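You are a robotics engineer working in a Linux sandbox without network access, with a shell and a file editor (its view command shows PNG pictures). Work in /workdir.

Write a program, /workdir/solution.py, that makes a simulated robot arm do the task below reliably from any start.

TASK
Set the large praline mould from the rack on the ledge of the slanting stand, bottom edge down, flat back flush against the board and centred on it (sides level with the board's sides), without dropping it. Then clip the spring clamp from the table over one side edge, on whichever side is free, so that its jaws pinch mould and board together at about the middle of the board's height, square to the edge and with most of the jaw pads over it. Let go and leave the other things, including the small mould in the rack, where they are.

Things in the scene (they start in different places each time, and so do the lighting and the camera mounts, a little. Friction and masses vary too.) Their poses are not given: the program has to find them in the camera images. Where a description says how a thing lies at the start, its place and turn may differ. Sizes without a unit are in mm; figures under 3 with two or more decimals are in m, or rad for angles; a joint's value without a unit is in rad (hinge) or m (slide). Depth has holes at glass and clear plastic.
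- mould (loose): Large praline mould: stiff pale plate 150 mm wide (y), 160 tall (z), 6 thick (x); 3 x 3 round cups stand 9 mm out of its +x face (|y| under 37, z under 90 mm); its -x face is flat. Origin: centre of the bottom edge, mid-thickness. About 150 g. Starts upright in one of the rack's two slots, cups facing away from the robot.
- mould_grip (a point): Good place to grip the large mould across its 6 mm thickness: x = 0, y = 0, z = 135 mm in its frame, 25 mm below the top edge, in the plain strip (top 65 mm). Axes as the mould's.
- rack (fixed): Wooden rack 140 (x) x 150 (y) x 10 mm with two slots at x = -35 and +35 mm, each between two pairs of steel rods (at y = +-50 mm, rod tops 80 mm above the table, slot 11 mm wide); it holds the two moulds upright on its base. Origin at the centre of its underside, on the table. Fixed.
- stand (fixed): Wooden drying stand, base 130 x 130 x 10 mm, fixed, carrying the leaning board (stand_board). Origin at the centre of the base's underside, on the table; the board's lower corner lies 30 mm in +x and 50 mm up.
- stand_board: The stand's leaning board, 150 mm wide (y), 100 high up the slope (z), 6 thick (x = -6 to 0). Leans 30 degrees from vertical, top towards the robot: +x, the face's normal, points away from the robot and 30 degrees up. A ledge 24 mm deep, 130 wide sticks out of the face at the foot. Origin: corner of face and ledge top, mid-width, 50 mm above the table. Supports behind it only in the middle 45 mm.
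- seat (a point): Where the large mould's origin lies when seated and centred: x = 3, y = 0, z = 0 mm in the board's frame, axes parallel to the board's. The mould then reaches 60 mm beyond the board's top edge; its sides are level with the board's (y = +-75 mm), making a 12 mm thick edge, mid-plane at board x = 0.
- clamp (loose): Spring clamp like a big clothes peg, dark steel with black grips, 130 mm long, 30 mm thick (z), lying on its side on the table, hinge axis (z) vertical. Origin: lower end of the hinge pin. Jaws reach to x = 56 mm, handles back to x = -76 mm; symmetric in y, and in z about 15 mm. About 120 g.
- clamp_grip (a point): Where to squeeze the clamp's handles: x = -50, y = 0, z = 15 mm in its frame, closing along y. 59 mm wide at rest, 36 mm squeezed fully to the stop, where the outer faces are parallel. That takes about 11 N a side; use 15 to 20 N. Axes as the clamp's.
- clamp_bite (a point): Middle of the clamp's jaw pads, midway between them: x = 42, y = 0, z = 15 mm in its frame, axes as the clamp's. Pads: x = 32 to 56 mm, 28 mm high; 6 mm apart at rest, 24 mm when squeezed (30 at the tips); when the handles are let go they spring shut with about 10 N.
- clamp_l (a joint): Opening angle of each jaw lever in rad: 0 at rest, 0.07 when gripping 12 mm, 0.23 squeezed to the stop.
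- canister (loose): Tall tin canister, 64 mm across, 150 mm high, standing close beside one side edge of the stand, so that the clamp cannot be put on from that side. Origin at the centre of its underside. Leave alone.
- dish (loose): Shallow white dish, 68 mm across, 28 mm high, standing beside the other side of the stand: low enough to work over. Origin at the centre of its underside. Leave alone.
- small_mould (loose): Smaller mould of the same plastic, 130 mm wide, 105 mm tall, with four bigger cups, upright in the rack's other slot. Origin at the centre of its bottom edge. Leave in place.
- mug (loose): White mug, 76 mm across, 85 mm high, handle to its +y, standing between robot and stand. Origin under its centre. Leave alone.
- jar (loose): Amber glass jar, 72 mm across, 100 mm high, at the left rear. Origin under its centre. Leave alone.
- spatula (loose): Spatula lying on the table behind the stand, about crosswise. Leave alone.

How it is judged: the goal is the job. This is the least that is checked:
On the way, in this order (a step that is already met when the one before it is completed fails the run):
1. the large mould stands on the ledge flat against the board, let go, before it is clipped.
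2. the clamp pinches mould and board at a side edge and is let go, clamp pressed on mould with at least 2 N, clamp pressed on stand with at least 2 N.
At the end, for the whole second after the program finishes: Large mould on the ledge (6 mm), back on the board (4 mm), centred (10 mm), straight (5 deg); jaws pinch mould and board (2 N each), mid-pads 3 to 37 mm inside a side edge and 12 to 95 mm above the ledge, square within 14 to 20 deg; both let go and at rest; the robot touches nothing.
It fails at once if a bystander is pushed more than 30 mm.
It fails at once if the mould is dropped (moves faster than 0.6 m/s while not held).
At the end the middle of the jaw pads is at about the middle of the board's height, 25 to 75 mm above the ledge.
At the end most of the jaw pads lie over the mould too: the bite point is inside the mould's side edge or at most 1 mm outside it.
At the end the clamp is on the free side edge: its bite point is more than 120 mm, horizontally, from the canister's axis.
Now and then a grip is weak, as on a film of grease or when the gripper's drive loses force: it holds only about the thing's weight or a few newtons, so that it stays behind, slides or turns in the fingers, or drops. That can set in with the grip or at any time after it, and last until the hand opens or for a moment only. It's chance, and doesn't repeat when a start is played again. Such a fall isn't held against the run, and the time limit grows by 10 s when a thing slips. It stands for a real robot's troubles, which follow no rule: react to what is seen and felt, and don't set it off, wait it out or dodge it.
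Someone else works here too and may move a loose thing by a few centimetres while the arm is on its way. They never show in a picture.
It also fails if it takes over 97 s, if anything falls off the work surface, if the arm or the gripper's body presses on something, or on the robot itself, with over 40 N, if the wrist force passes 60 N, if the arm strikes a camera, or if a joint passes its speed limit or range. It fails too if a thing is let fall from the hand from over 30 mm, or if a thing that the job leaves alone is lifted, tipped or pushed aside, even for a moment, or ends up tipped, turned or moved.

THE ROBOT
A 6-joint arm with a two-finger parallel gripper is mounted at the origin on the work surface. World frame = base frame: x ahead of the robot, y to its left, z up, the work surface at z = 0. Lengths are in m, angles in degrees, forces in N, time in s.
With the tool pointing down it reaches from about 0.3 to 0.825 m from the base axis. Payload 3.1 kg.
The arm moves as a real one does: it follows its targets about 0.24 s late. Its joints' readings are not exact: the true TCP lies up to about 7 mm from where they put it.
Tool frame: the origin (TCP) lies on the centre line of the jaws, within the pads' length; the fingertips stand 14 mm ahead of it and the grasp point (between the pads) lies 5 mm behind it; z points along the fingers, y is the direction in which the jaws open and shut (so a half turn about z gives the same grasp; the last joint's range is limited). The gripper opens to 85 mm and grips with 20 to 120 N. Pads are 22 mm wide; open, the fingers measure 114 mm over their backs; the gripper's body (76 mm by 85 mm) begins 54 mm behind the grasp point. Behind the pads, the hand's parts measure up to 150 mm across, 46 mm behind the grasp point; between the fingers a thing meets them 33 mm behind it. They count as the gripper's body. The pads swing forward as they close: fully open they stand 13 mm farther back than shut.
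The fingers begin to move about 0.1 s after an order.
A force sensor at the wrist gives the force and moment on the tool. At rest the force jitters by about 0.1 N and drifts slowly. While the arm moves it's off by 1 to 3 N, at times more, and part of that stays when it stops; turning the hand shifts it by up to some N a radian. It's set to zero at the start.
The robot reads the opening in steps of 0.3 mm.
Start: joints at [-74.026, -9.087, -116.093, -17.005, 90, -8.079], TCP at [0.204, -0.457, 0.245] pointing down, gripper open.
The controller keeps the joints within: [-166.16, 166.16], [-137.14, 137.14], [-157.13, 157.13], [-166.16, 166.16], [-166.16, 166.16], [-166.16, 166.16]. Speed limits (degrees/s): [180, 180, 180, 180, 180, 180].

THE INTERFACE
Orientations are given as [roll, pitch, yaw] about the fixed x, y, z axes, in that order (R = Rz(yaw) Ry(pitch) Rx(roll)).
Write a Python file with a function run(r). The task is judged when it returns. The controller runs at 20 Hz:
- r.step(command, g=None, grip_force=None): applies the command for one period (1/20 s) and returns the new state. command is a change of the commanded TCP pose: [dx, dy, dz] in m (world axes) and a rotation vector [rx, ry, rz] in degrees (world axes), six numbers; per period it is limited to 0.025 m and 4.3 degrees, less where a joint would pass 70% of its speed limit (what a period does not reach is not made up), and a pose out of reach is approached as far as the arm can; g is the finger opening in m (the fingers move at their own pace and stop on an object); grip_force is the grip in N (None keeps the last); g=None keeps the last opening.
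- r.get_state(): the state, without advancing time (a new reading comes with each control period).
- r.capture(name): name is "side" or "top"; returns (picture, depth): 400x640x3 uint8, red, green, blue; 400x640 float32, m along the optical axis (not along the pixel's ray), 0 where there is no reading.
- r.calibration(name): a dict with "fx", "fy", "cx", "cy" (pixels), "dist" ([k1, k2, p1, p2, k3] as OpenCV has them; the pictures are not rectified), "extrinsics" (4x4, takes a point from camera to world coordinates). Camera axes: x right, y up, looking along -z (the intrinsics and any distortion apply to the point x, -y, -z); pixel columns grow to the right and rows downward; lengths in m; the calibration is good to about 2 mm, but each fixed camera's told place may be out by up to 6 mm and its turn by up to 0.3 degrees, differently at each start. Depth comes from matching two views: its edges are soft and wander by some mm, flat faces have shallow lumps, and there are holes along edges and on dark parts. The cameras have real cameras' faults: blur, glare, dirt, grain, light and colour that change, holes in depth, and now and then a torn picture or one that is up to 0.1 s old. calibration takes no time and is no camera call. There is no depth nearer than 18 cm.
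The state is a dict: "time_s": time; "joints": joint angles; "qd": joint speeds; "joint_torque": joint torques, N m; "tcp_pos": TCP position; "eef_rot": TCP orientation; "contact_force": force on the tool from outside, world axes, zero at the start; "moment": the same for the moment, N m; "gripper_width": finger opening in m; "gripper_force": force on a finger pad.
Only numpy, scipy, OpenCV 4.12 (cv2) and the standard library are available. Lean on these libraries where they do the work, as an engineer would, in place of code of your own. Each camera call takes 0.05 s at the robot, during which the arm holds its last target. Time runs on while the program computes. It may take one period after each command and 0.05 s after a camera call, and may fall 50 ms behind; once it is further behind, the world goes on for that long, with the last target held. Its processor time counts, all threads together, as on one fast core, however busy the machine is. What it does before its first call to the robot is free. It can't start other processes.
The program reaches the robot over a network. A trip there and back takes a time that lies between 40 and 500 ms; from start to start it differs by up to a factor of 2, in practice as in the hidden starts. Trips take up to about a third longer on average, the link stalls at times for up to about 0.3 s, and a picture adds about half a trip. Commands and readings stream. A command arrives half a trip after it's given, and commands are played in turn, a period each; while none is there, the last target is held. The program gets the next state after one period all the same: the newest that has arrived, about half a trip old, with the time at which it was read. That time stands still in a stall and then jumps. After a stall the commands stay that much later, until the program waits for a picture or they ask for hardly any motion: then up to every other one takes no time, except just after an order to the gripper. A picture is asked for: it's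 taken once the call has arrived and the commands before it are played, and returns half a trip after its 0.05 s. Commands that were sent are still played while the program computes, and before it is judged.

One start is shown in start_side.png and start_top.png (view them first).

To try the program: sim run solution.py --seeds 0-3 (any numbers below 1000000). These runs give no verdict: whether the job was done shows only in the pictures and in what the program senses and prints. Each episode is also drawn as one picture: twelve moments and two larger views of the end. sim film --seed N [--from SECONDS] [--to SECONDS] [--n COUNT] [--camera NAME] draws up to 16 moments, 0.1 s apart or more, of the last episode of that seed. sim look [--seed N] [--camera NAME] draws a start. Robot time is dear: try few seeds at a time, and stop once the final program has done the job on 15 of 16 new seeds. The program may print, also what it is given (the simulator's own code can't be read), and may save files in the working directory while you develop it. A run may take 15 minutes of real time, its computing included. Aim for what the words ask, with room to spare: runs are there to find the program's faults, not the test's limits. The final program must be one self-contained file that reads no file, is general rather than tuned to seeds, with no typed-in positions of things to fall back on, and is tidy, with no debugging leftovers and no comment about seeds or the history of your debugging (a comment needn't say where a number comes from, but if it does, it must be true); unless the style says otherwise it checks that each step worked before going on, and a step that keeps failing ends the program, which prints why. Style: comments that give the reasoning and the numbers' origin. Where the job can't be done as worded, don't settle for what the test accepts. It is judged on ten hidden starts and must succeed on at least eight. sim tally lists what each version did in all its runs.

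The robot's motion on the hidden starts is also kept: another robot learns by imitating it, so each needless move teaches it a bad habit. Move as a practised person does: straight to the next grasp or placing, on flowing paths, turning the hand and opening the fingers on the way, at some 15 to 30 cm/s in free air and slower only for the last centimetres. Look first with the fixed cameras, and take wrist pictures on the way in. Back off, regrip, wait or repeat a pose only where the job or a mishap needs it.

View /workdir/start_side.png

View /workdir/start_top.png

```bash
cd /workdir; ls -la; sim --help; sim run --help; sim look --help; sim film --help; nproc; python3 -V; python3 -c "import matplotlib"
```

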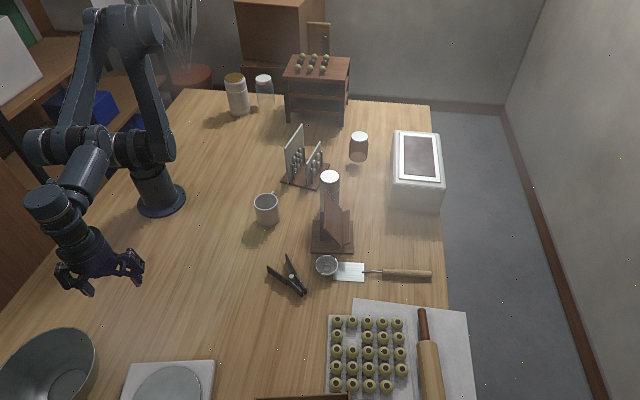

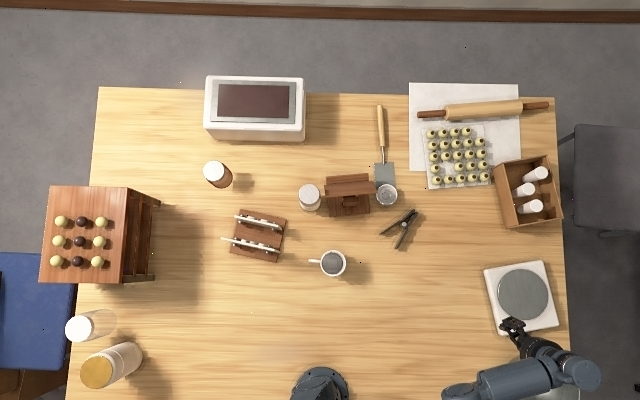

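```text
total 708
drwxr-xr-x  3 agent agent   4096 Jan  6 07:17 .
drwxr-xr-x 23 root  root    4096 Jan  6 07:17 ..
drwxr-xr-x  2 agent agent   4096 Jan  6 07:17 pics
-rw-r--r--  1 agent agent 377471 Jan  1  1970 start_side.png
-rw-r--r--  1 agent agent 328525 Jan  1  1970 start_top.png
usage: sim [-h] {run,look,film,tally} ...

positional arguments:
  {run,look,film,tally}

options:
  -h, --help            show this help message and exit
usage: sim run [-h] [--seeds SEEDS] [--film] program

positional arguments:
  program

options:
  -h, --help     show this help message and exit
  --seeds SEEDS
  --film
usage: sim look [-h] [--seed SEED] [--camera CAMERA]

options:
  -h, --help       show this help message and exit
  --seed SEED
  --camera CAMERA
usage: sim film [-h] [--seed SEED] [--from START] [--to STOP] [--n N]
                [--camera CAMERA]

options:
  -h, --help       show this help message and exit
  --seed SEED
  --from START
  --to STOP
  --n N
  --camera CAMERA
4
Python 3.13.15
Traceback (most recent call last):
  File "<string>", line 1, in <module>
    import matplotlib
ModuleNotFoundError: No module named 'matplotlib'
```

```bash
cd /workdir; mkdir -p data; cat > cap.py <<'E'
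import numpy as np, pickle, time, os
def run(r):
    d={'state':r.get_state()}
    print(d['state'])
    for n in ('top','side'):
        d[n+'_cal']=r.calibration(n)
        d[n]=[]
        for i in range(3):
            d[n].append(r.capture(n)); print(n, r.get_state()['time_s'])
    print(d['top_cal'],d['side_cal'])
    k=len(os.listdir('data'))
    pickle.dump(d,open('data/c%d_%d.pkl'%(k,os.getpid()),'wb'))
E
sim run cap.py --seeds 0-3; ls -la data pics
```

```text
seed 0: ran (2.53 s)
  peaks (forces smoothed over 0.04 s; joint_speed as a share of its limit): {'wrist_N': 0.09, 'joint_speed': 0.0}
  printed:
    {'time_s': 0.0, 'joints': array([ -73.98288212,   -8.77569159, -116.1107032 ,  -16.56064263,
             90.05513352,   -8.08015314]), 'qd': array([ 0.05333114, -0.06168984, -0.08822517, -0.07274456, -0.13880111,
           -0.00493299]), 'joint_torque': array([ 3.83193044e-02, -1.39236551e+01,  2.76370767e+01, -4.66778900e+00,
           -5.12666131e-03,  1.79848244e-02]), 'tcp_pos': array([ 0.20386785, -0.45466525,  0.24084879]), 'eef_rot': array([-179.83656359,    0.75893144,  -65.90201912]), 'contact_force': array([0., 0., 0.]), 'moment': array([-5.43076760e-05, -7.64126352e-04,  4.62227977e-04]), 'gripper_force': 0.0, 'gripper_width': 0.08544900000000001}
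    top 0.1417
    top 0.3667
    top 0.5833
    side 0.8
    side 1.0083
    side 1.1917
    {'fx': 399.1, 'fy': 399.1, 'cx': 322.9, 'cy': 210.5, 'dist': array([0.0277, 0.    , 0.    , 0.    , 0.    ]), 'extrinsics': array([[-0.00731047,  0.98675577, -0.16204814,  0.36732039],
           [-0.99997167, -0.0069233 ,  0.00295379,  0.01611949],
           [ 0.00179276,  0.16206514,  0.98677843,  1.23484292],
           [ 0.        ,  0.        ,  0.        ,  1.        ]])} {'fx': 366.73, 'fy': 366.79, 'cx': 320.78, 'cy': 191.74, 'dist': array([-3.283e-02,  3.659e-02, -2.300e-04,  3.000e-05, -1.260e-02]), 'extrinsics': array([[ 0.9851334 , -0.12385499,  0.11904671,  0.6881809 ],
           [ 0.17166269,  0.68292618, -0.71003081, -0.79154859],
           [ 0.00664074,  0.71991095,  0.69403467,  0.89655051],
           [ 0.        ,  0.        ,  0.        ,  1.        ]])}
seed 1: ran (2.23 s)
  peaks (forces smoothed over 0.04 s; joint_speed as a share of its limit): {'wrist_N': 0.09, 'joint_speed': 0.0}
  printed:
    {'time_s': 0.0, 'joints': array([ -73.98221076,   -8.77507632, -116.11163947,  -16.5613109 ,
             90.05532317,   -8.07837736]), 'qd': array([-0.05889164,  0.01741939, -0.06428999, -0.01195776,  0.17347984,
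            0.13666638]), 'joint_torque': array([  0.04808799, -13.98272633,  27.65937221,  -4.66109912,
             0.04465241,   0.04191544]), 'tcp_pos': array([ 0.20387313, -0.45466007,  0.24083698]), 'eef_rot': array([-179.8362752 ,    0.75978436,  -65.90312212]), 'contact_force': array([0., 0., 0.]), 'moment': array([0.00885666, 0.0059041 , 0.00333729]), 'gripper_force': 0.0, 'gripper_width': 0.08544900000000001}
    top 0.1167
    top 0.275
    top 0.4333
    side 0.5833
    side 0.75
    side 0.9
    {'fx': 399.1, 'fy': 399.1, 'cx': 322.9, 'cy': 210.5, 'dist': array([0.0277, 0.    , 0.    , 0.    , 0.    ]), 'extrinsics': array([[-1.99007327e-02,  9.85144819e-01, -1.70568599e-01,
             3.49814366e-01],
           [-9.99793161e-01, -2.03246120e-02, -7.39114664e-04,
             2.66920424e-02],
           [-4.19487558e-03,  1.70518610e-01,  9.85345527e-01,
             1.25590232e+00],
           [ 0.00000000e+00,  0.00000000e+00,  0.00000000e+00,
             1.00000000e+00]])} {'fx': 366.73, 'fy': 366.79, 'cx': 320.78, 'cy': 191.74, 'dist': array([-3.283e-02,  3.659e-02, -2.300e-04,  3.000e-05, -1.260e-02]), 'extrinsics': array([[ 0.98892828, -0.08885999,  0.11884766,  0.6877476 ],
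           [ 0.14697068,  0.6971696 , -0.70167953, -0.77721968],
           [-0.02050574,  0.71137785,  0.70251055,  0.91096885],
           [ 0.        ,  0.        ,  0.        ,  1.        ]])}
seed 2: ran (2.35 s)
  peaks (forces smoothed over 0.04 s; joint_speed as a share of its limit): {'wrist_N': 0.09, 'joint_speed': 0.0}
  printed:
    {'time_s': 0.0, 'joints': array([ -73.98130711,   -8.77505334, -116.11120768,  -16.56070524,
             90.05459275,   -8.07783875]), 'qd': array([-0.07912895, -0.08390217,  0.17748811,  0.05334853,  0.0948461 ,
           -0.12426078]), 'joint_torque': array([ 3.84811330e-02, -1.40224347e+01,  2.76353162e+01, -4.66868703e+00,
           -1.03913174e-03, -3.24833302e-02]), 'tcp_pos': array([ 0.20387766, -0.45465775,  0.24083872]), 'eef_rot': array([-179.83697785,    0.76008343,  -65.90275647]), 'contact_force': array([0., 0., 0.]), 'moment': array([-0.00013596,  0.00128668,  0.00097028]), 'gripper_force': 0.0, 'gripper_width': 0.08544900000000001}
    top 0.225
    top 0.3833
    top 0.55
    side 0.6917
    side 0.8583
    side 1.0167
    {'fx': 399.1, 'fy': 399.1, 'cx': 322.9, 'cy': 210.5, 'dist': array([0.0277, 0.    , 0.    , 0.    , 0.    ]), 'extrinsics': array([[ 0.01442642,  0.98601171, -0.16605057,  0.36124376],
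           [-0.99952144,  0.01876543,  0.02459147,  0.04364735],
           [ 0.02736348,  0.16561634,  0.98581056,  1.26121172],
           [ 0.        ,  0.        ,  0.        ,  1.        ]])} {'fx': 366.73, 'fy': 366.79, 'cx': 320.78, 'cy': 191.74, 'dist': array([-3.283e-02,  3.659e-02, -2.300e-04,  3.000e-05, -1.260e-02]), 'extrinsics': array([[ 0.98669481, -0.12498485,  0.1039814 ,  0.68402105],
           [ 0.1621814 ,  0.71169537, -0.68351071, -0.77328844],
           [ 0.0114254 ,  0.69128032,  0.72249635,  0.9327255 ],
           [ 0.        ,  0.        ,  0.        ,  1.        ]])}
seed 3: ran (2.24 s)
  peaks (forces smoothed over 0.04 s; joint_speed as a share of its limit): {'wrist_N': 0.09, 'joint_speed': 0.0}
  printed:
    {'time_s': 0.0, 'joints': array([ -73.98195825,   -8.77517414, -116.11187823,  -16.56078154,
             90.05622675,   -8.0787311 ]), 'qd': array([-0.10585455,  0.06989546,  0.09204946,  0.08565271, -0.03554545,
           -0.08615095]), 'joint_torque': array([ 7.77963725e-04, -1.40891486e+01,  2.76251677e+01, -4.61814829e+00,
            2.02182506e-02, -6.49421998e-03]), 'tcp_pos': array([ 0.2038775 , -0.45465493,  0.24083366]), 'eef_rot': array([-179.83528169,    0.76032002,  -65.90251495]), 'contact_force': array([0., 0., 0.]), 'moment': array([-0.00697236,  0.00109206,  0.0053152 ]), 'gripper_force': 0.0, 'gripper_width': 0.08544900000000001}
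    top 0.125
    top 0.2833
    top 0.4417
    side 0.5917
    side 0.7333
    side 0.9
    {'fx': 399.1, 'fy': 399.1, 'cx': 322.9, 'cy': 210.5, 'dist': array([0.0277, 0.    , 0.    , 0.    , 0.    ]), 'extrinsics': array([[ 0.02322002,  0.99043979, -0.13597742,  0.37427348],
           [-0.99970555,  0.02204498, -0.01014104,  0.0268491 ],
           [-0.00704647,  0.13617285,  0.99066003,  1.26212205],
           [ 0.        ,  0.        ,  0.        ,  1.        ]])} {'fx': 366.73, 'fy': 366.79, 'cx': 320.78, 'cy': 191.74, 'dist': array([-3.283e-02,  3.659e-02, -2.300e-04,  3.000e-05, -1.260e-02]), 'extrinsics': array([[ 0.985833  , -0.12265967,  0.11440239,  0.66772734],
           [ 0.16759207,  0.69270103, -0.70148285, -0.76769424],
           [ 0.006797  ,  0.71071787,  0.70344432,  0.89724606],
           [ 0.        ,  0.        ,  0.        ,  1.        ]])}
4 run
data:
total 42024
drwxr-xr-x 2 agent agent     4096 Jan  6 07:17 .
drwxr-xr-x 4 agent agent     4096 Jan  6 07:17 ..
-rw-r--r-- 1 agent agent 10754006 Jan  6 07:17 c0_868.pkl
-rw-r--r-- 1 agent agent 10754006 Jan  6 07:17 c1_869.pkl
-rw-r--r-- 1 agent agent 10754006 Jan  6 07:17 c2_865.pkl
-rw-r--r-- 1 agent agent 10754006 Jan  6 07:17 c3_866.pkl

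pics:
total 8
drwxr-xr-x 2 agent agent 4096 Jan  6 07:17 .
drwxr-xr-x 4 agent agent 4096 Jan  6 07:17 ..
```

```bash
cd /workdir; cat > v.py <<'E'
import pickle,glob,cv2,numpy as np
fs=sorted(glob.glob('data/c*.pkl'))
for i,f in enumerate(fs):
    d=pickle.load(open(f,'rb'))
    print(f,d['top_cal']['extrinsics'][:3,3])
    rows=[]
    for n,(x0,y0,x1,y1) in (('top',(190,130,450,300)),('side',(210,130,470,300))):
        im,z=d[n][0]
        a=cv2.resize(im[y0:y1,x0:x1,::-1],None,fx=3.5,fy=3.5,interpolation=cv2.INTER_CUBIC)
        c=d[n+'_cal'];v,u=np.mgrid[:400,:640]
        K=np.array([[c['fx'],0,c['cx']],[0,c['fy'],c['cy']],[0,0,1]])
        p=cv2.undistortPoints(np.stack([u,v],-1).reshape(-1,1,2).astype(np.float32),K,c['dist']).reshape(400,640,2)
        P=np.stack([p[...,0]*z,-p[...,1]*z,-z],-1)@c['extrinsics'][:3,:3].T+c['extrinsics'][:3,3]
        h=cv2.applyColorMap(np.clip((P[...,2]+.02)/.2*255,0,255).astype(np.uint8),cv2.COLORMAP_TURBO);h[z==0]=0
        b=cv2.resize(h[y0:y1,x0:x1],None,fx=3.5,fy=3.5,interpolation=cv2.INTER_NEAREST)
        rows.append(np.hstack([a,b]))
    cv2.imwrite('pics/v%d.png'%i,np.vstack(rows))
E
python3 v.py; sim look --seed 1; sim look --camera x
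```

View /workdir/pics/v0.png

View /workdir/pics/v1.png

View /workdir/pics/v2.png

View /workdir/pics/v3.png

```text
data/c0_868.pkl [0.34981437 0.02669204 1.25590232]
data/c1_869.pkl [0.37427348 0.0268491  1.26212205]
data/c2_865.pkl [0.36124376 0.04364735 1.26121172]
data/c3_866.pkl [0.36732039 0.01611949 1.23484292]
picture: /workdir/pics/look_1.png
refused: cameras: side, top
```

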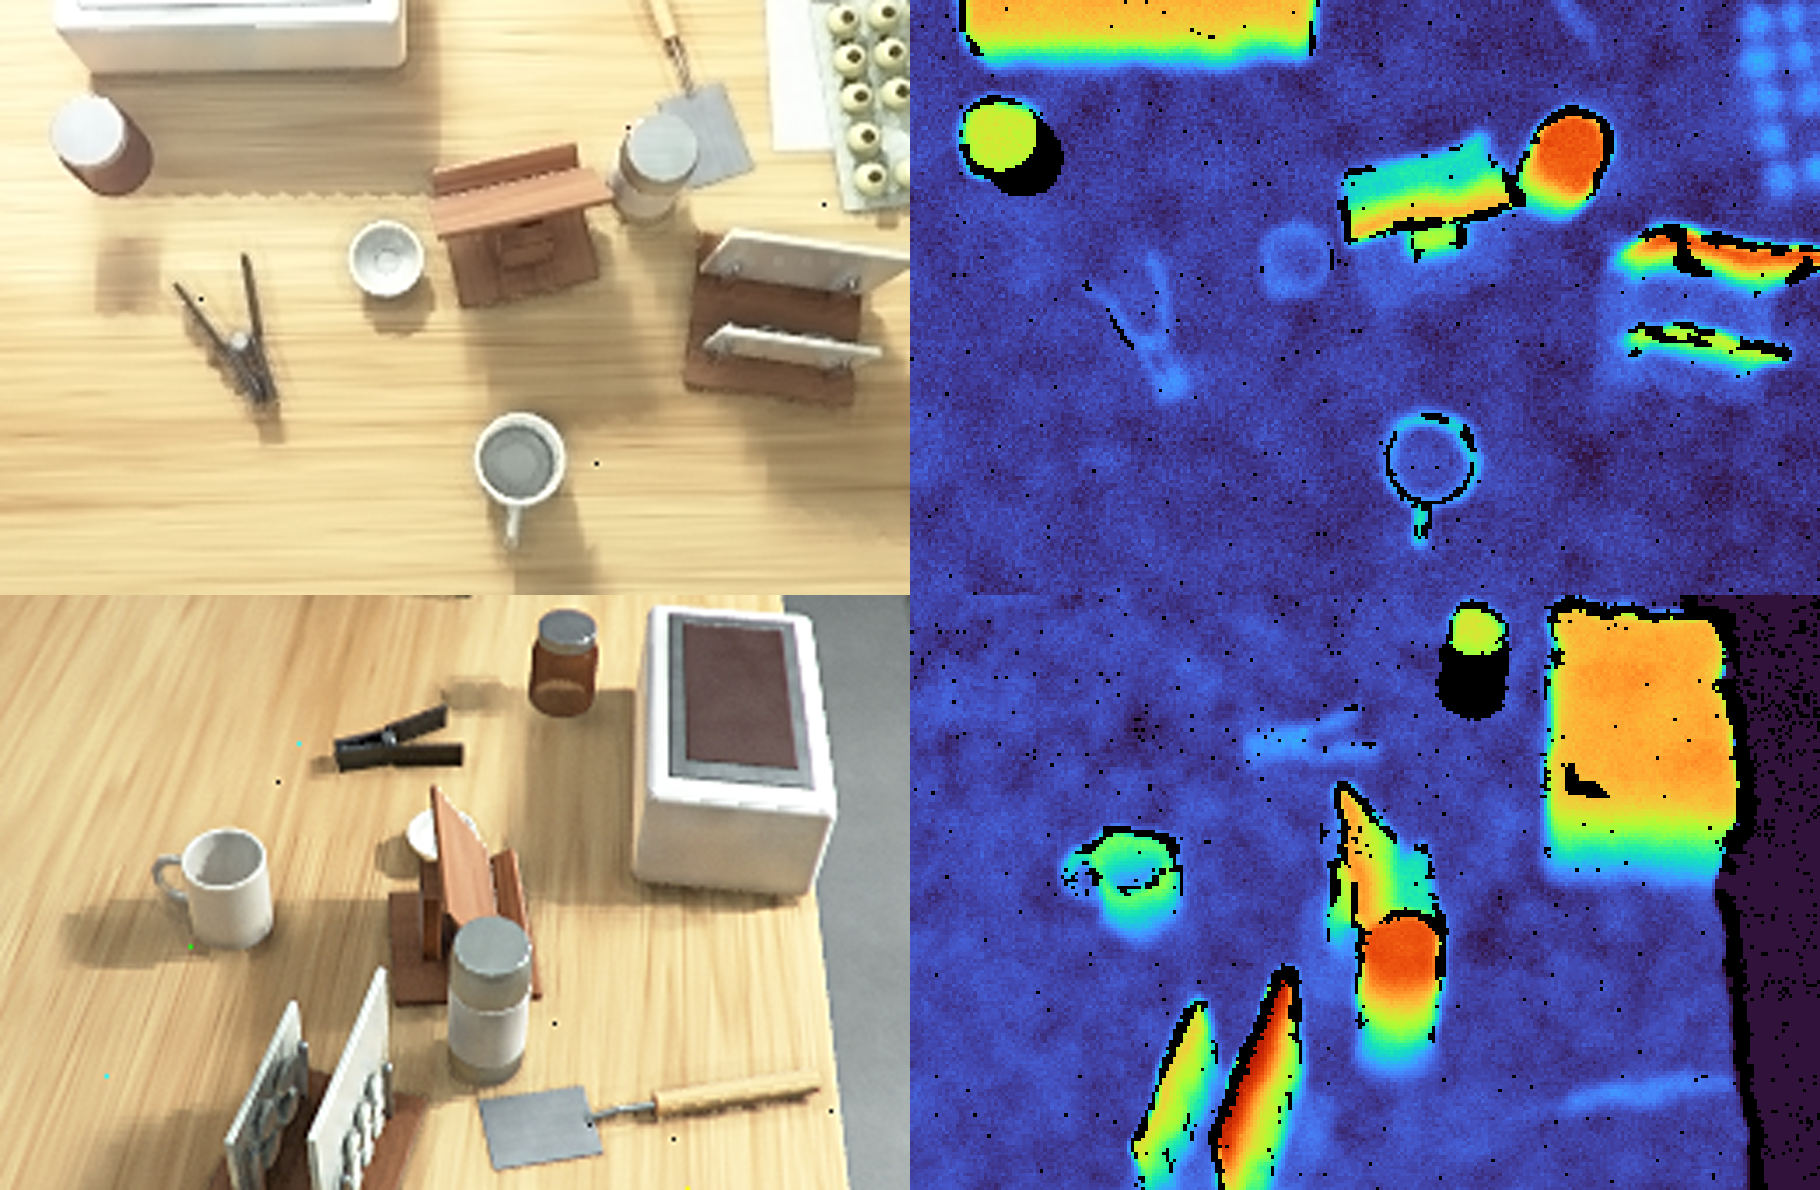

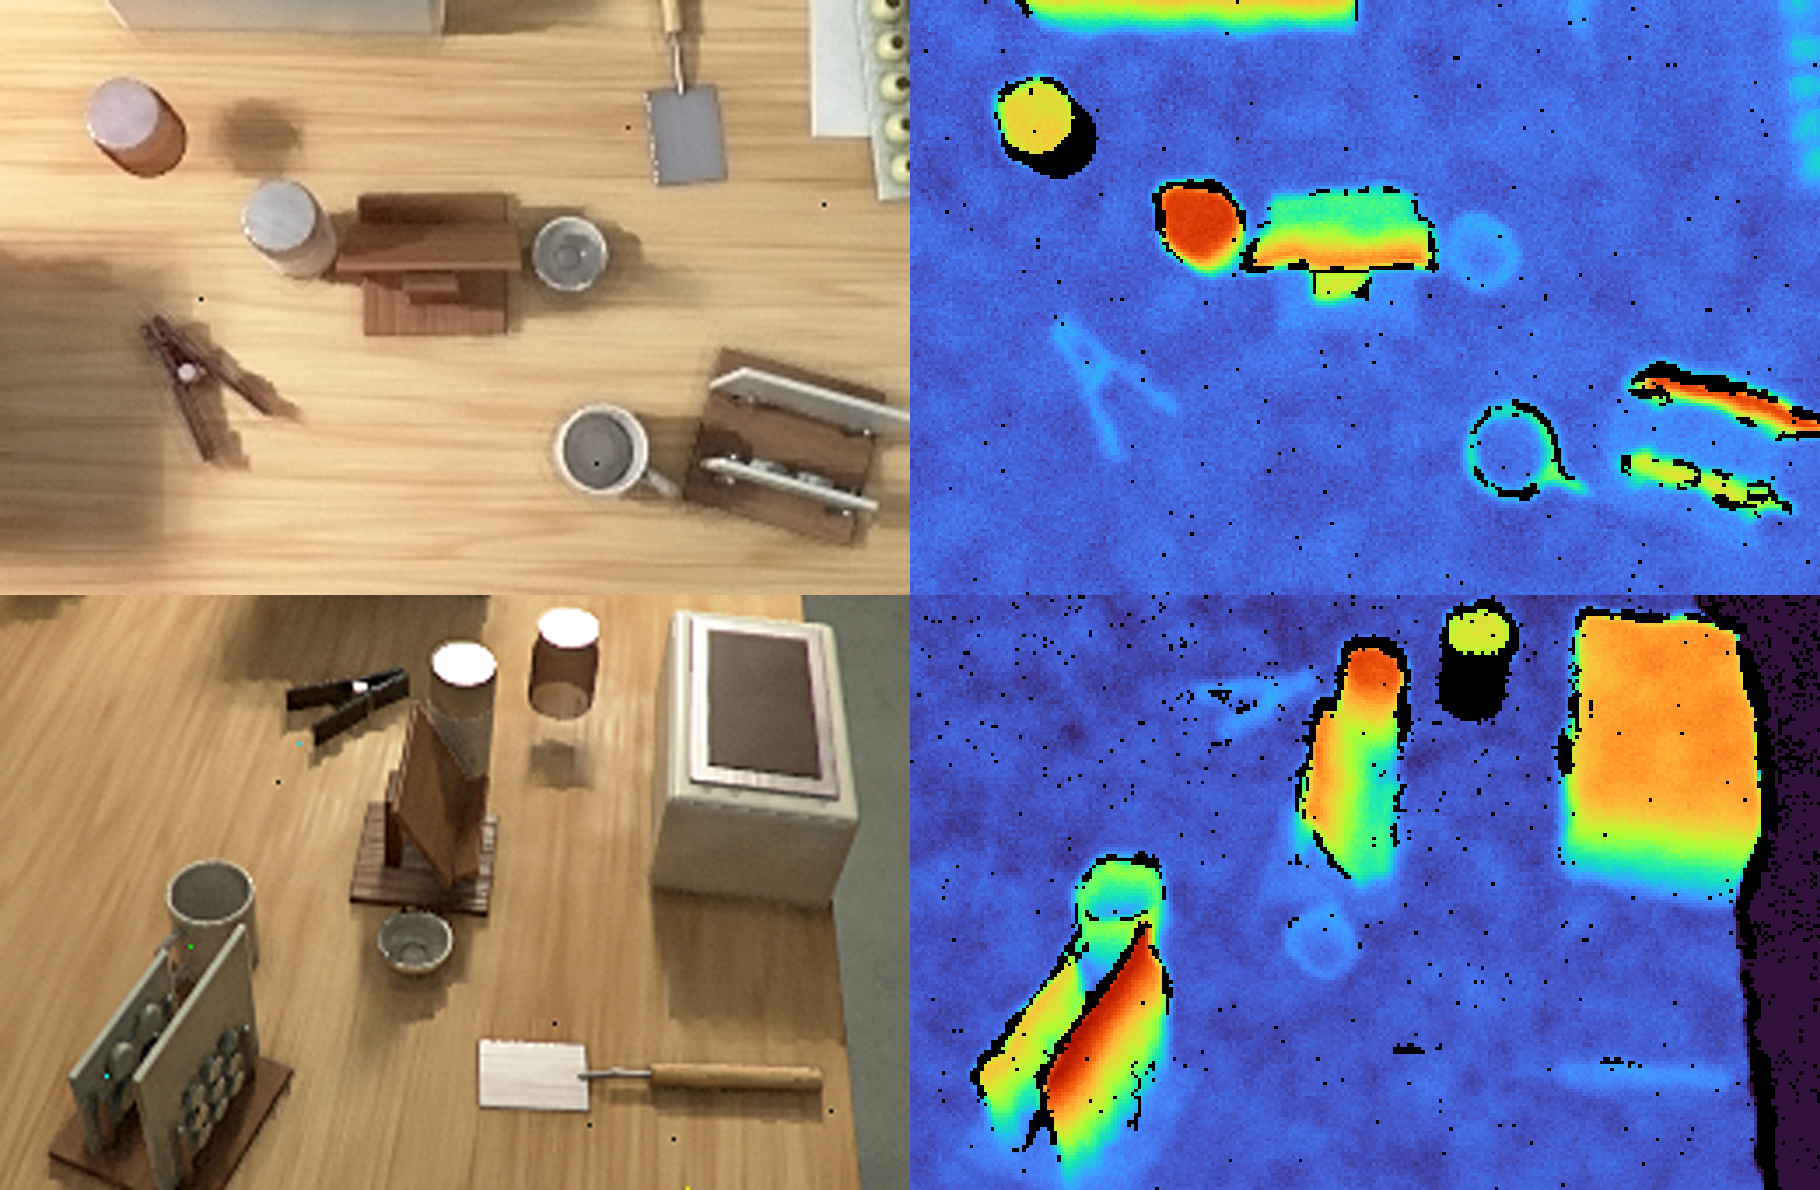

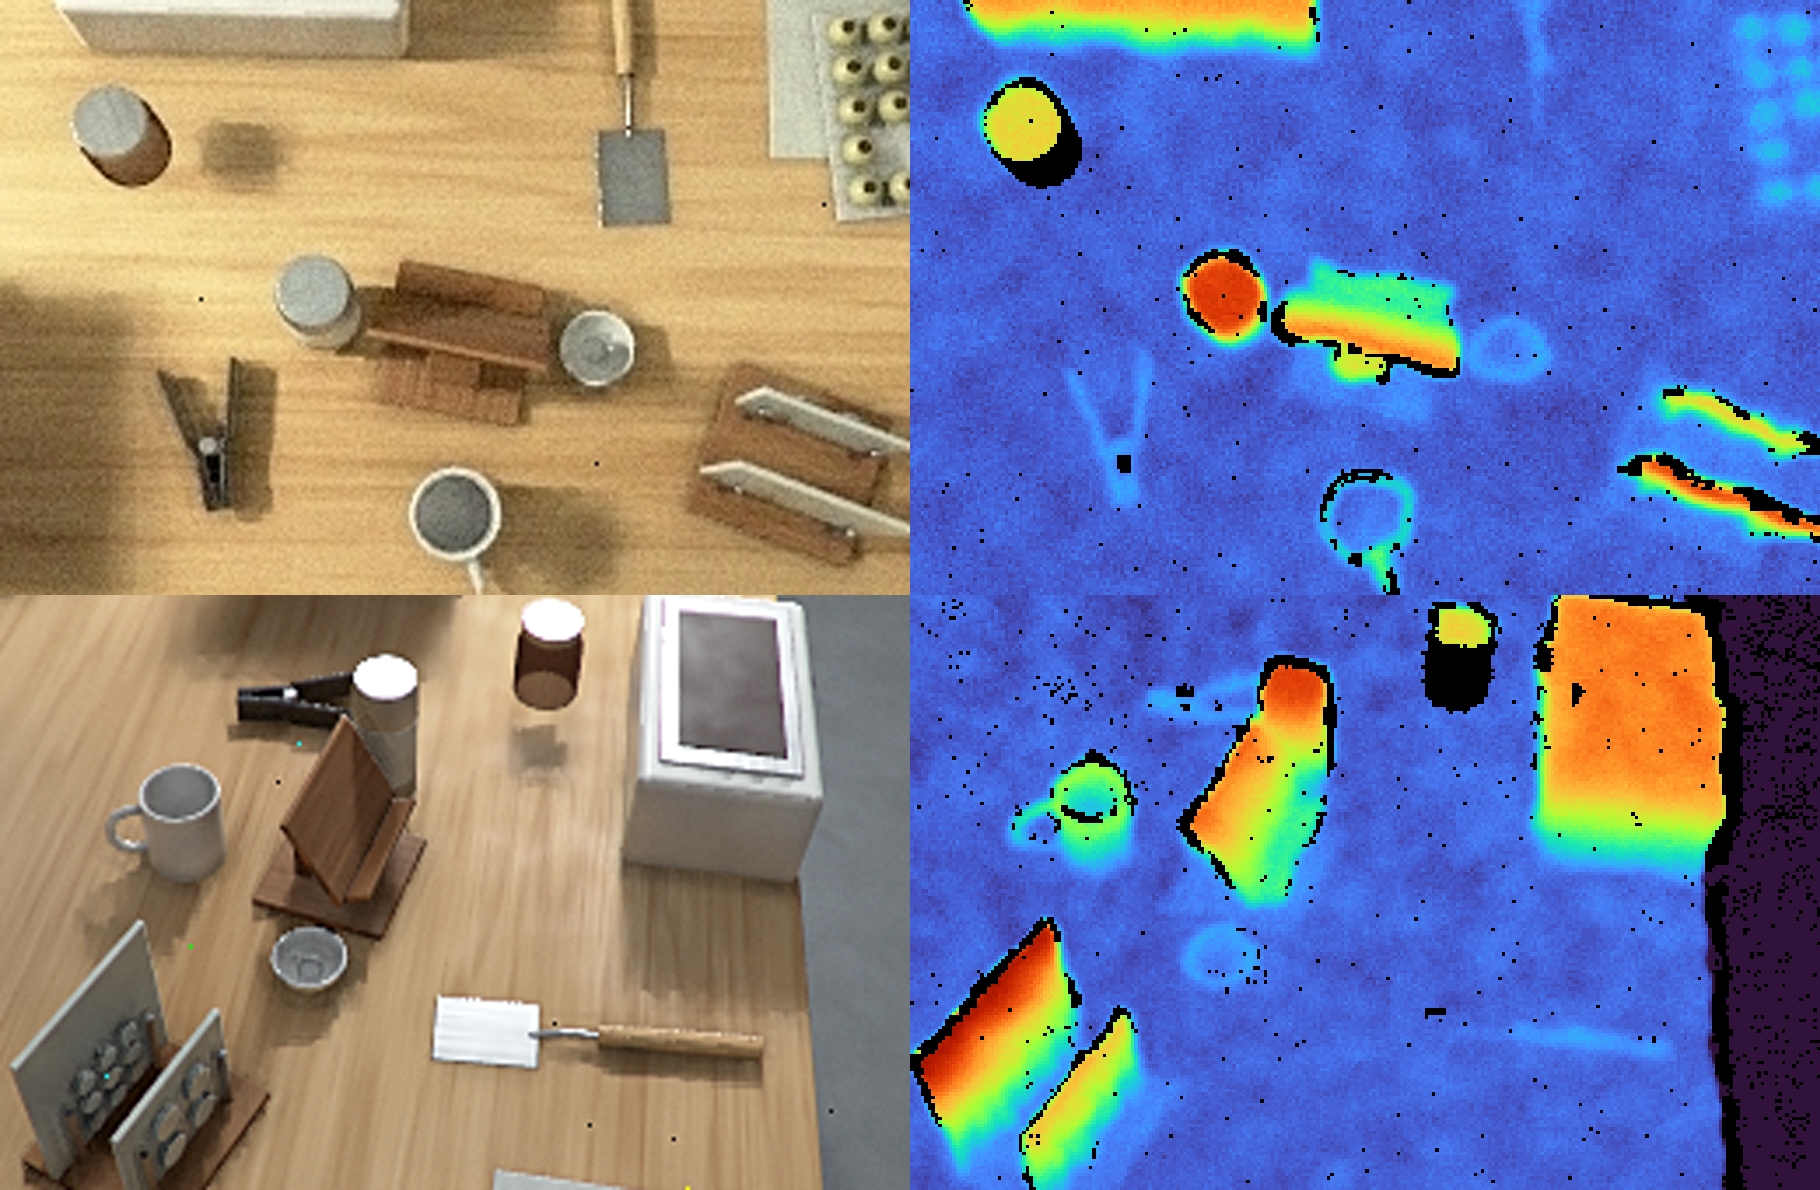

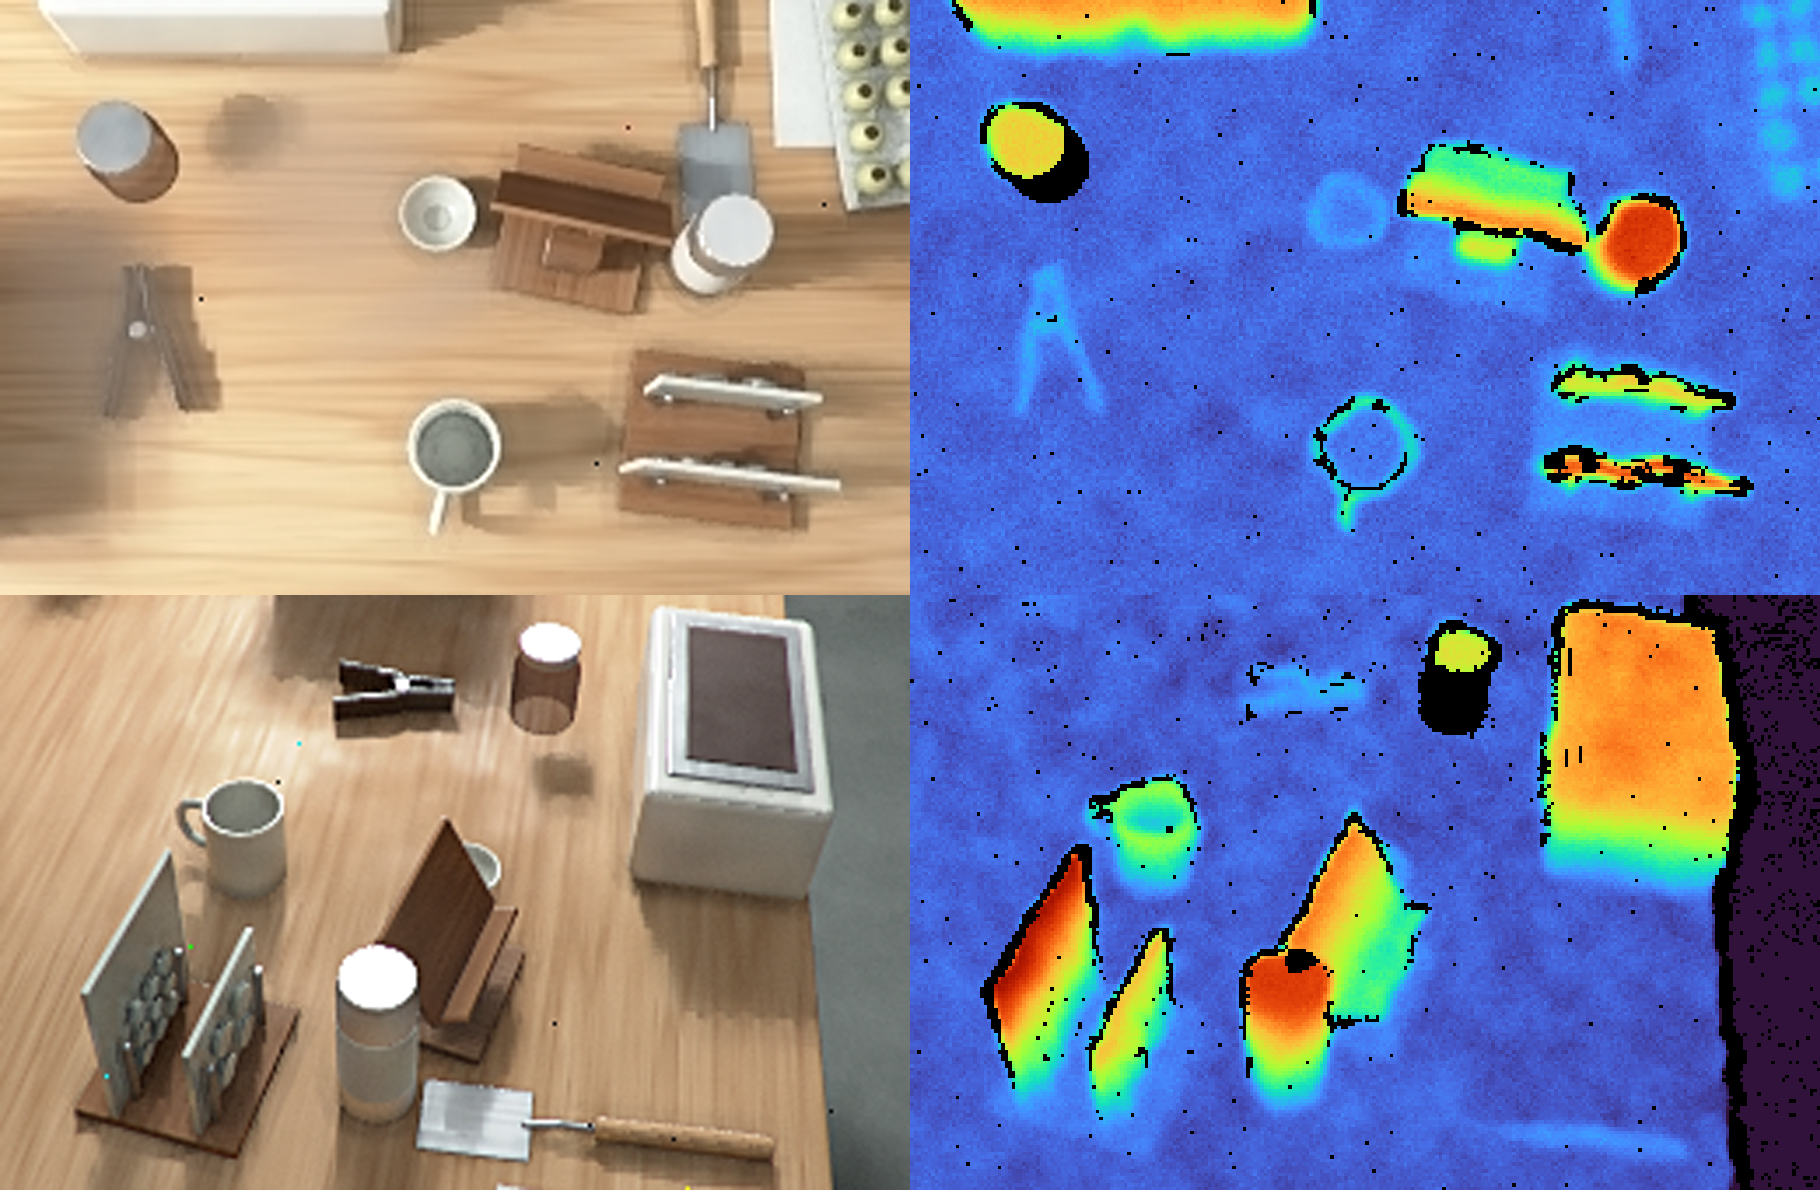

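```bash
cd /workdir; cat > cap.py <<'E'
import numpy as np, pickle, time, os
def run(r):
    d={'state':r.get_state()}
    for n in ('top','side'):
        d[n+'_cal']=r.calibration(n)
        d[n]=[r.capture(n)]
    k='%05d'%(d['top_cal']['extrinsics'][0,3]*1e5)
    print(k, r.get_state()['time_s'])
    pickle.dump(d,open('data/c_%s.pkl'%k,'wb'))
E
sim run cap.py --seeds 4-19 | grep -v peaks | paste - - -
cat > v.py <<'E'
import pickle,glob,cv2,numpy as np
fs=sorted(glob.glob('data/c_*.pkl'))
ims=[cv2.resize(pickle.load(open(f,'rb'))['top'][0][0][110:310,170:490,::-1],None,fx=1.5,fy=1.5,interpolation=cv2.INTER_CUBIC) for f in fs]
cv2.imwrite('pics/all.png',np.vstack([np.hstack(ims[i:i+4]) for i in range(0,16,4)]))
E
python3 v.py
```

View /workdir/pics/all.png

```text
seed 4: ran (1.64 s)	  printed:	    35087 0.3083
seed 5: ran (1.81 s)	  printed:	    35976 0.475
seed 6: ran (1.59 s)	  printed:	    38693 0.2667
seed 7: ran (1.61 s)	  printed:	    34661 0.2667
seed 8: ran (1.62 s)	  printed:	    38176 0.2917
seed 9: ran (1.59 s)	  printed:	    36018 0.2667
seed 10: ran (1.69 s)	  printed:	    38662 0.3417
seed 11: ran (1.67 s)	  printed:	    35677 0.3333
seed 12: ran (1.61 s)	  printed:	    36940 0.275
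seed 13: ran (1.62 s)	  printed:	    38410 0.275
seed 14: ran (1.68 s)	  printed:	    38096 0.3417
seed 15: ran (1.7 s)	  printed:	    35723 0.35
seed 16: ran (1.68 s)	  printed:	    36072 0.3333
seed 17: ran (1.61 s)	  printed:	    38782 0.275
seed 18: ran (1.72 s)	  printed:	    37046 0.3667
seed 19: ran (1.75 s)	  printed:	    38338 0.3917
16 run
```

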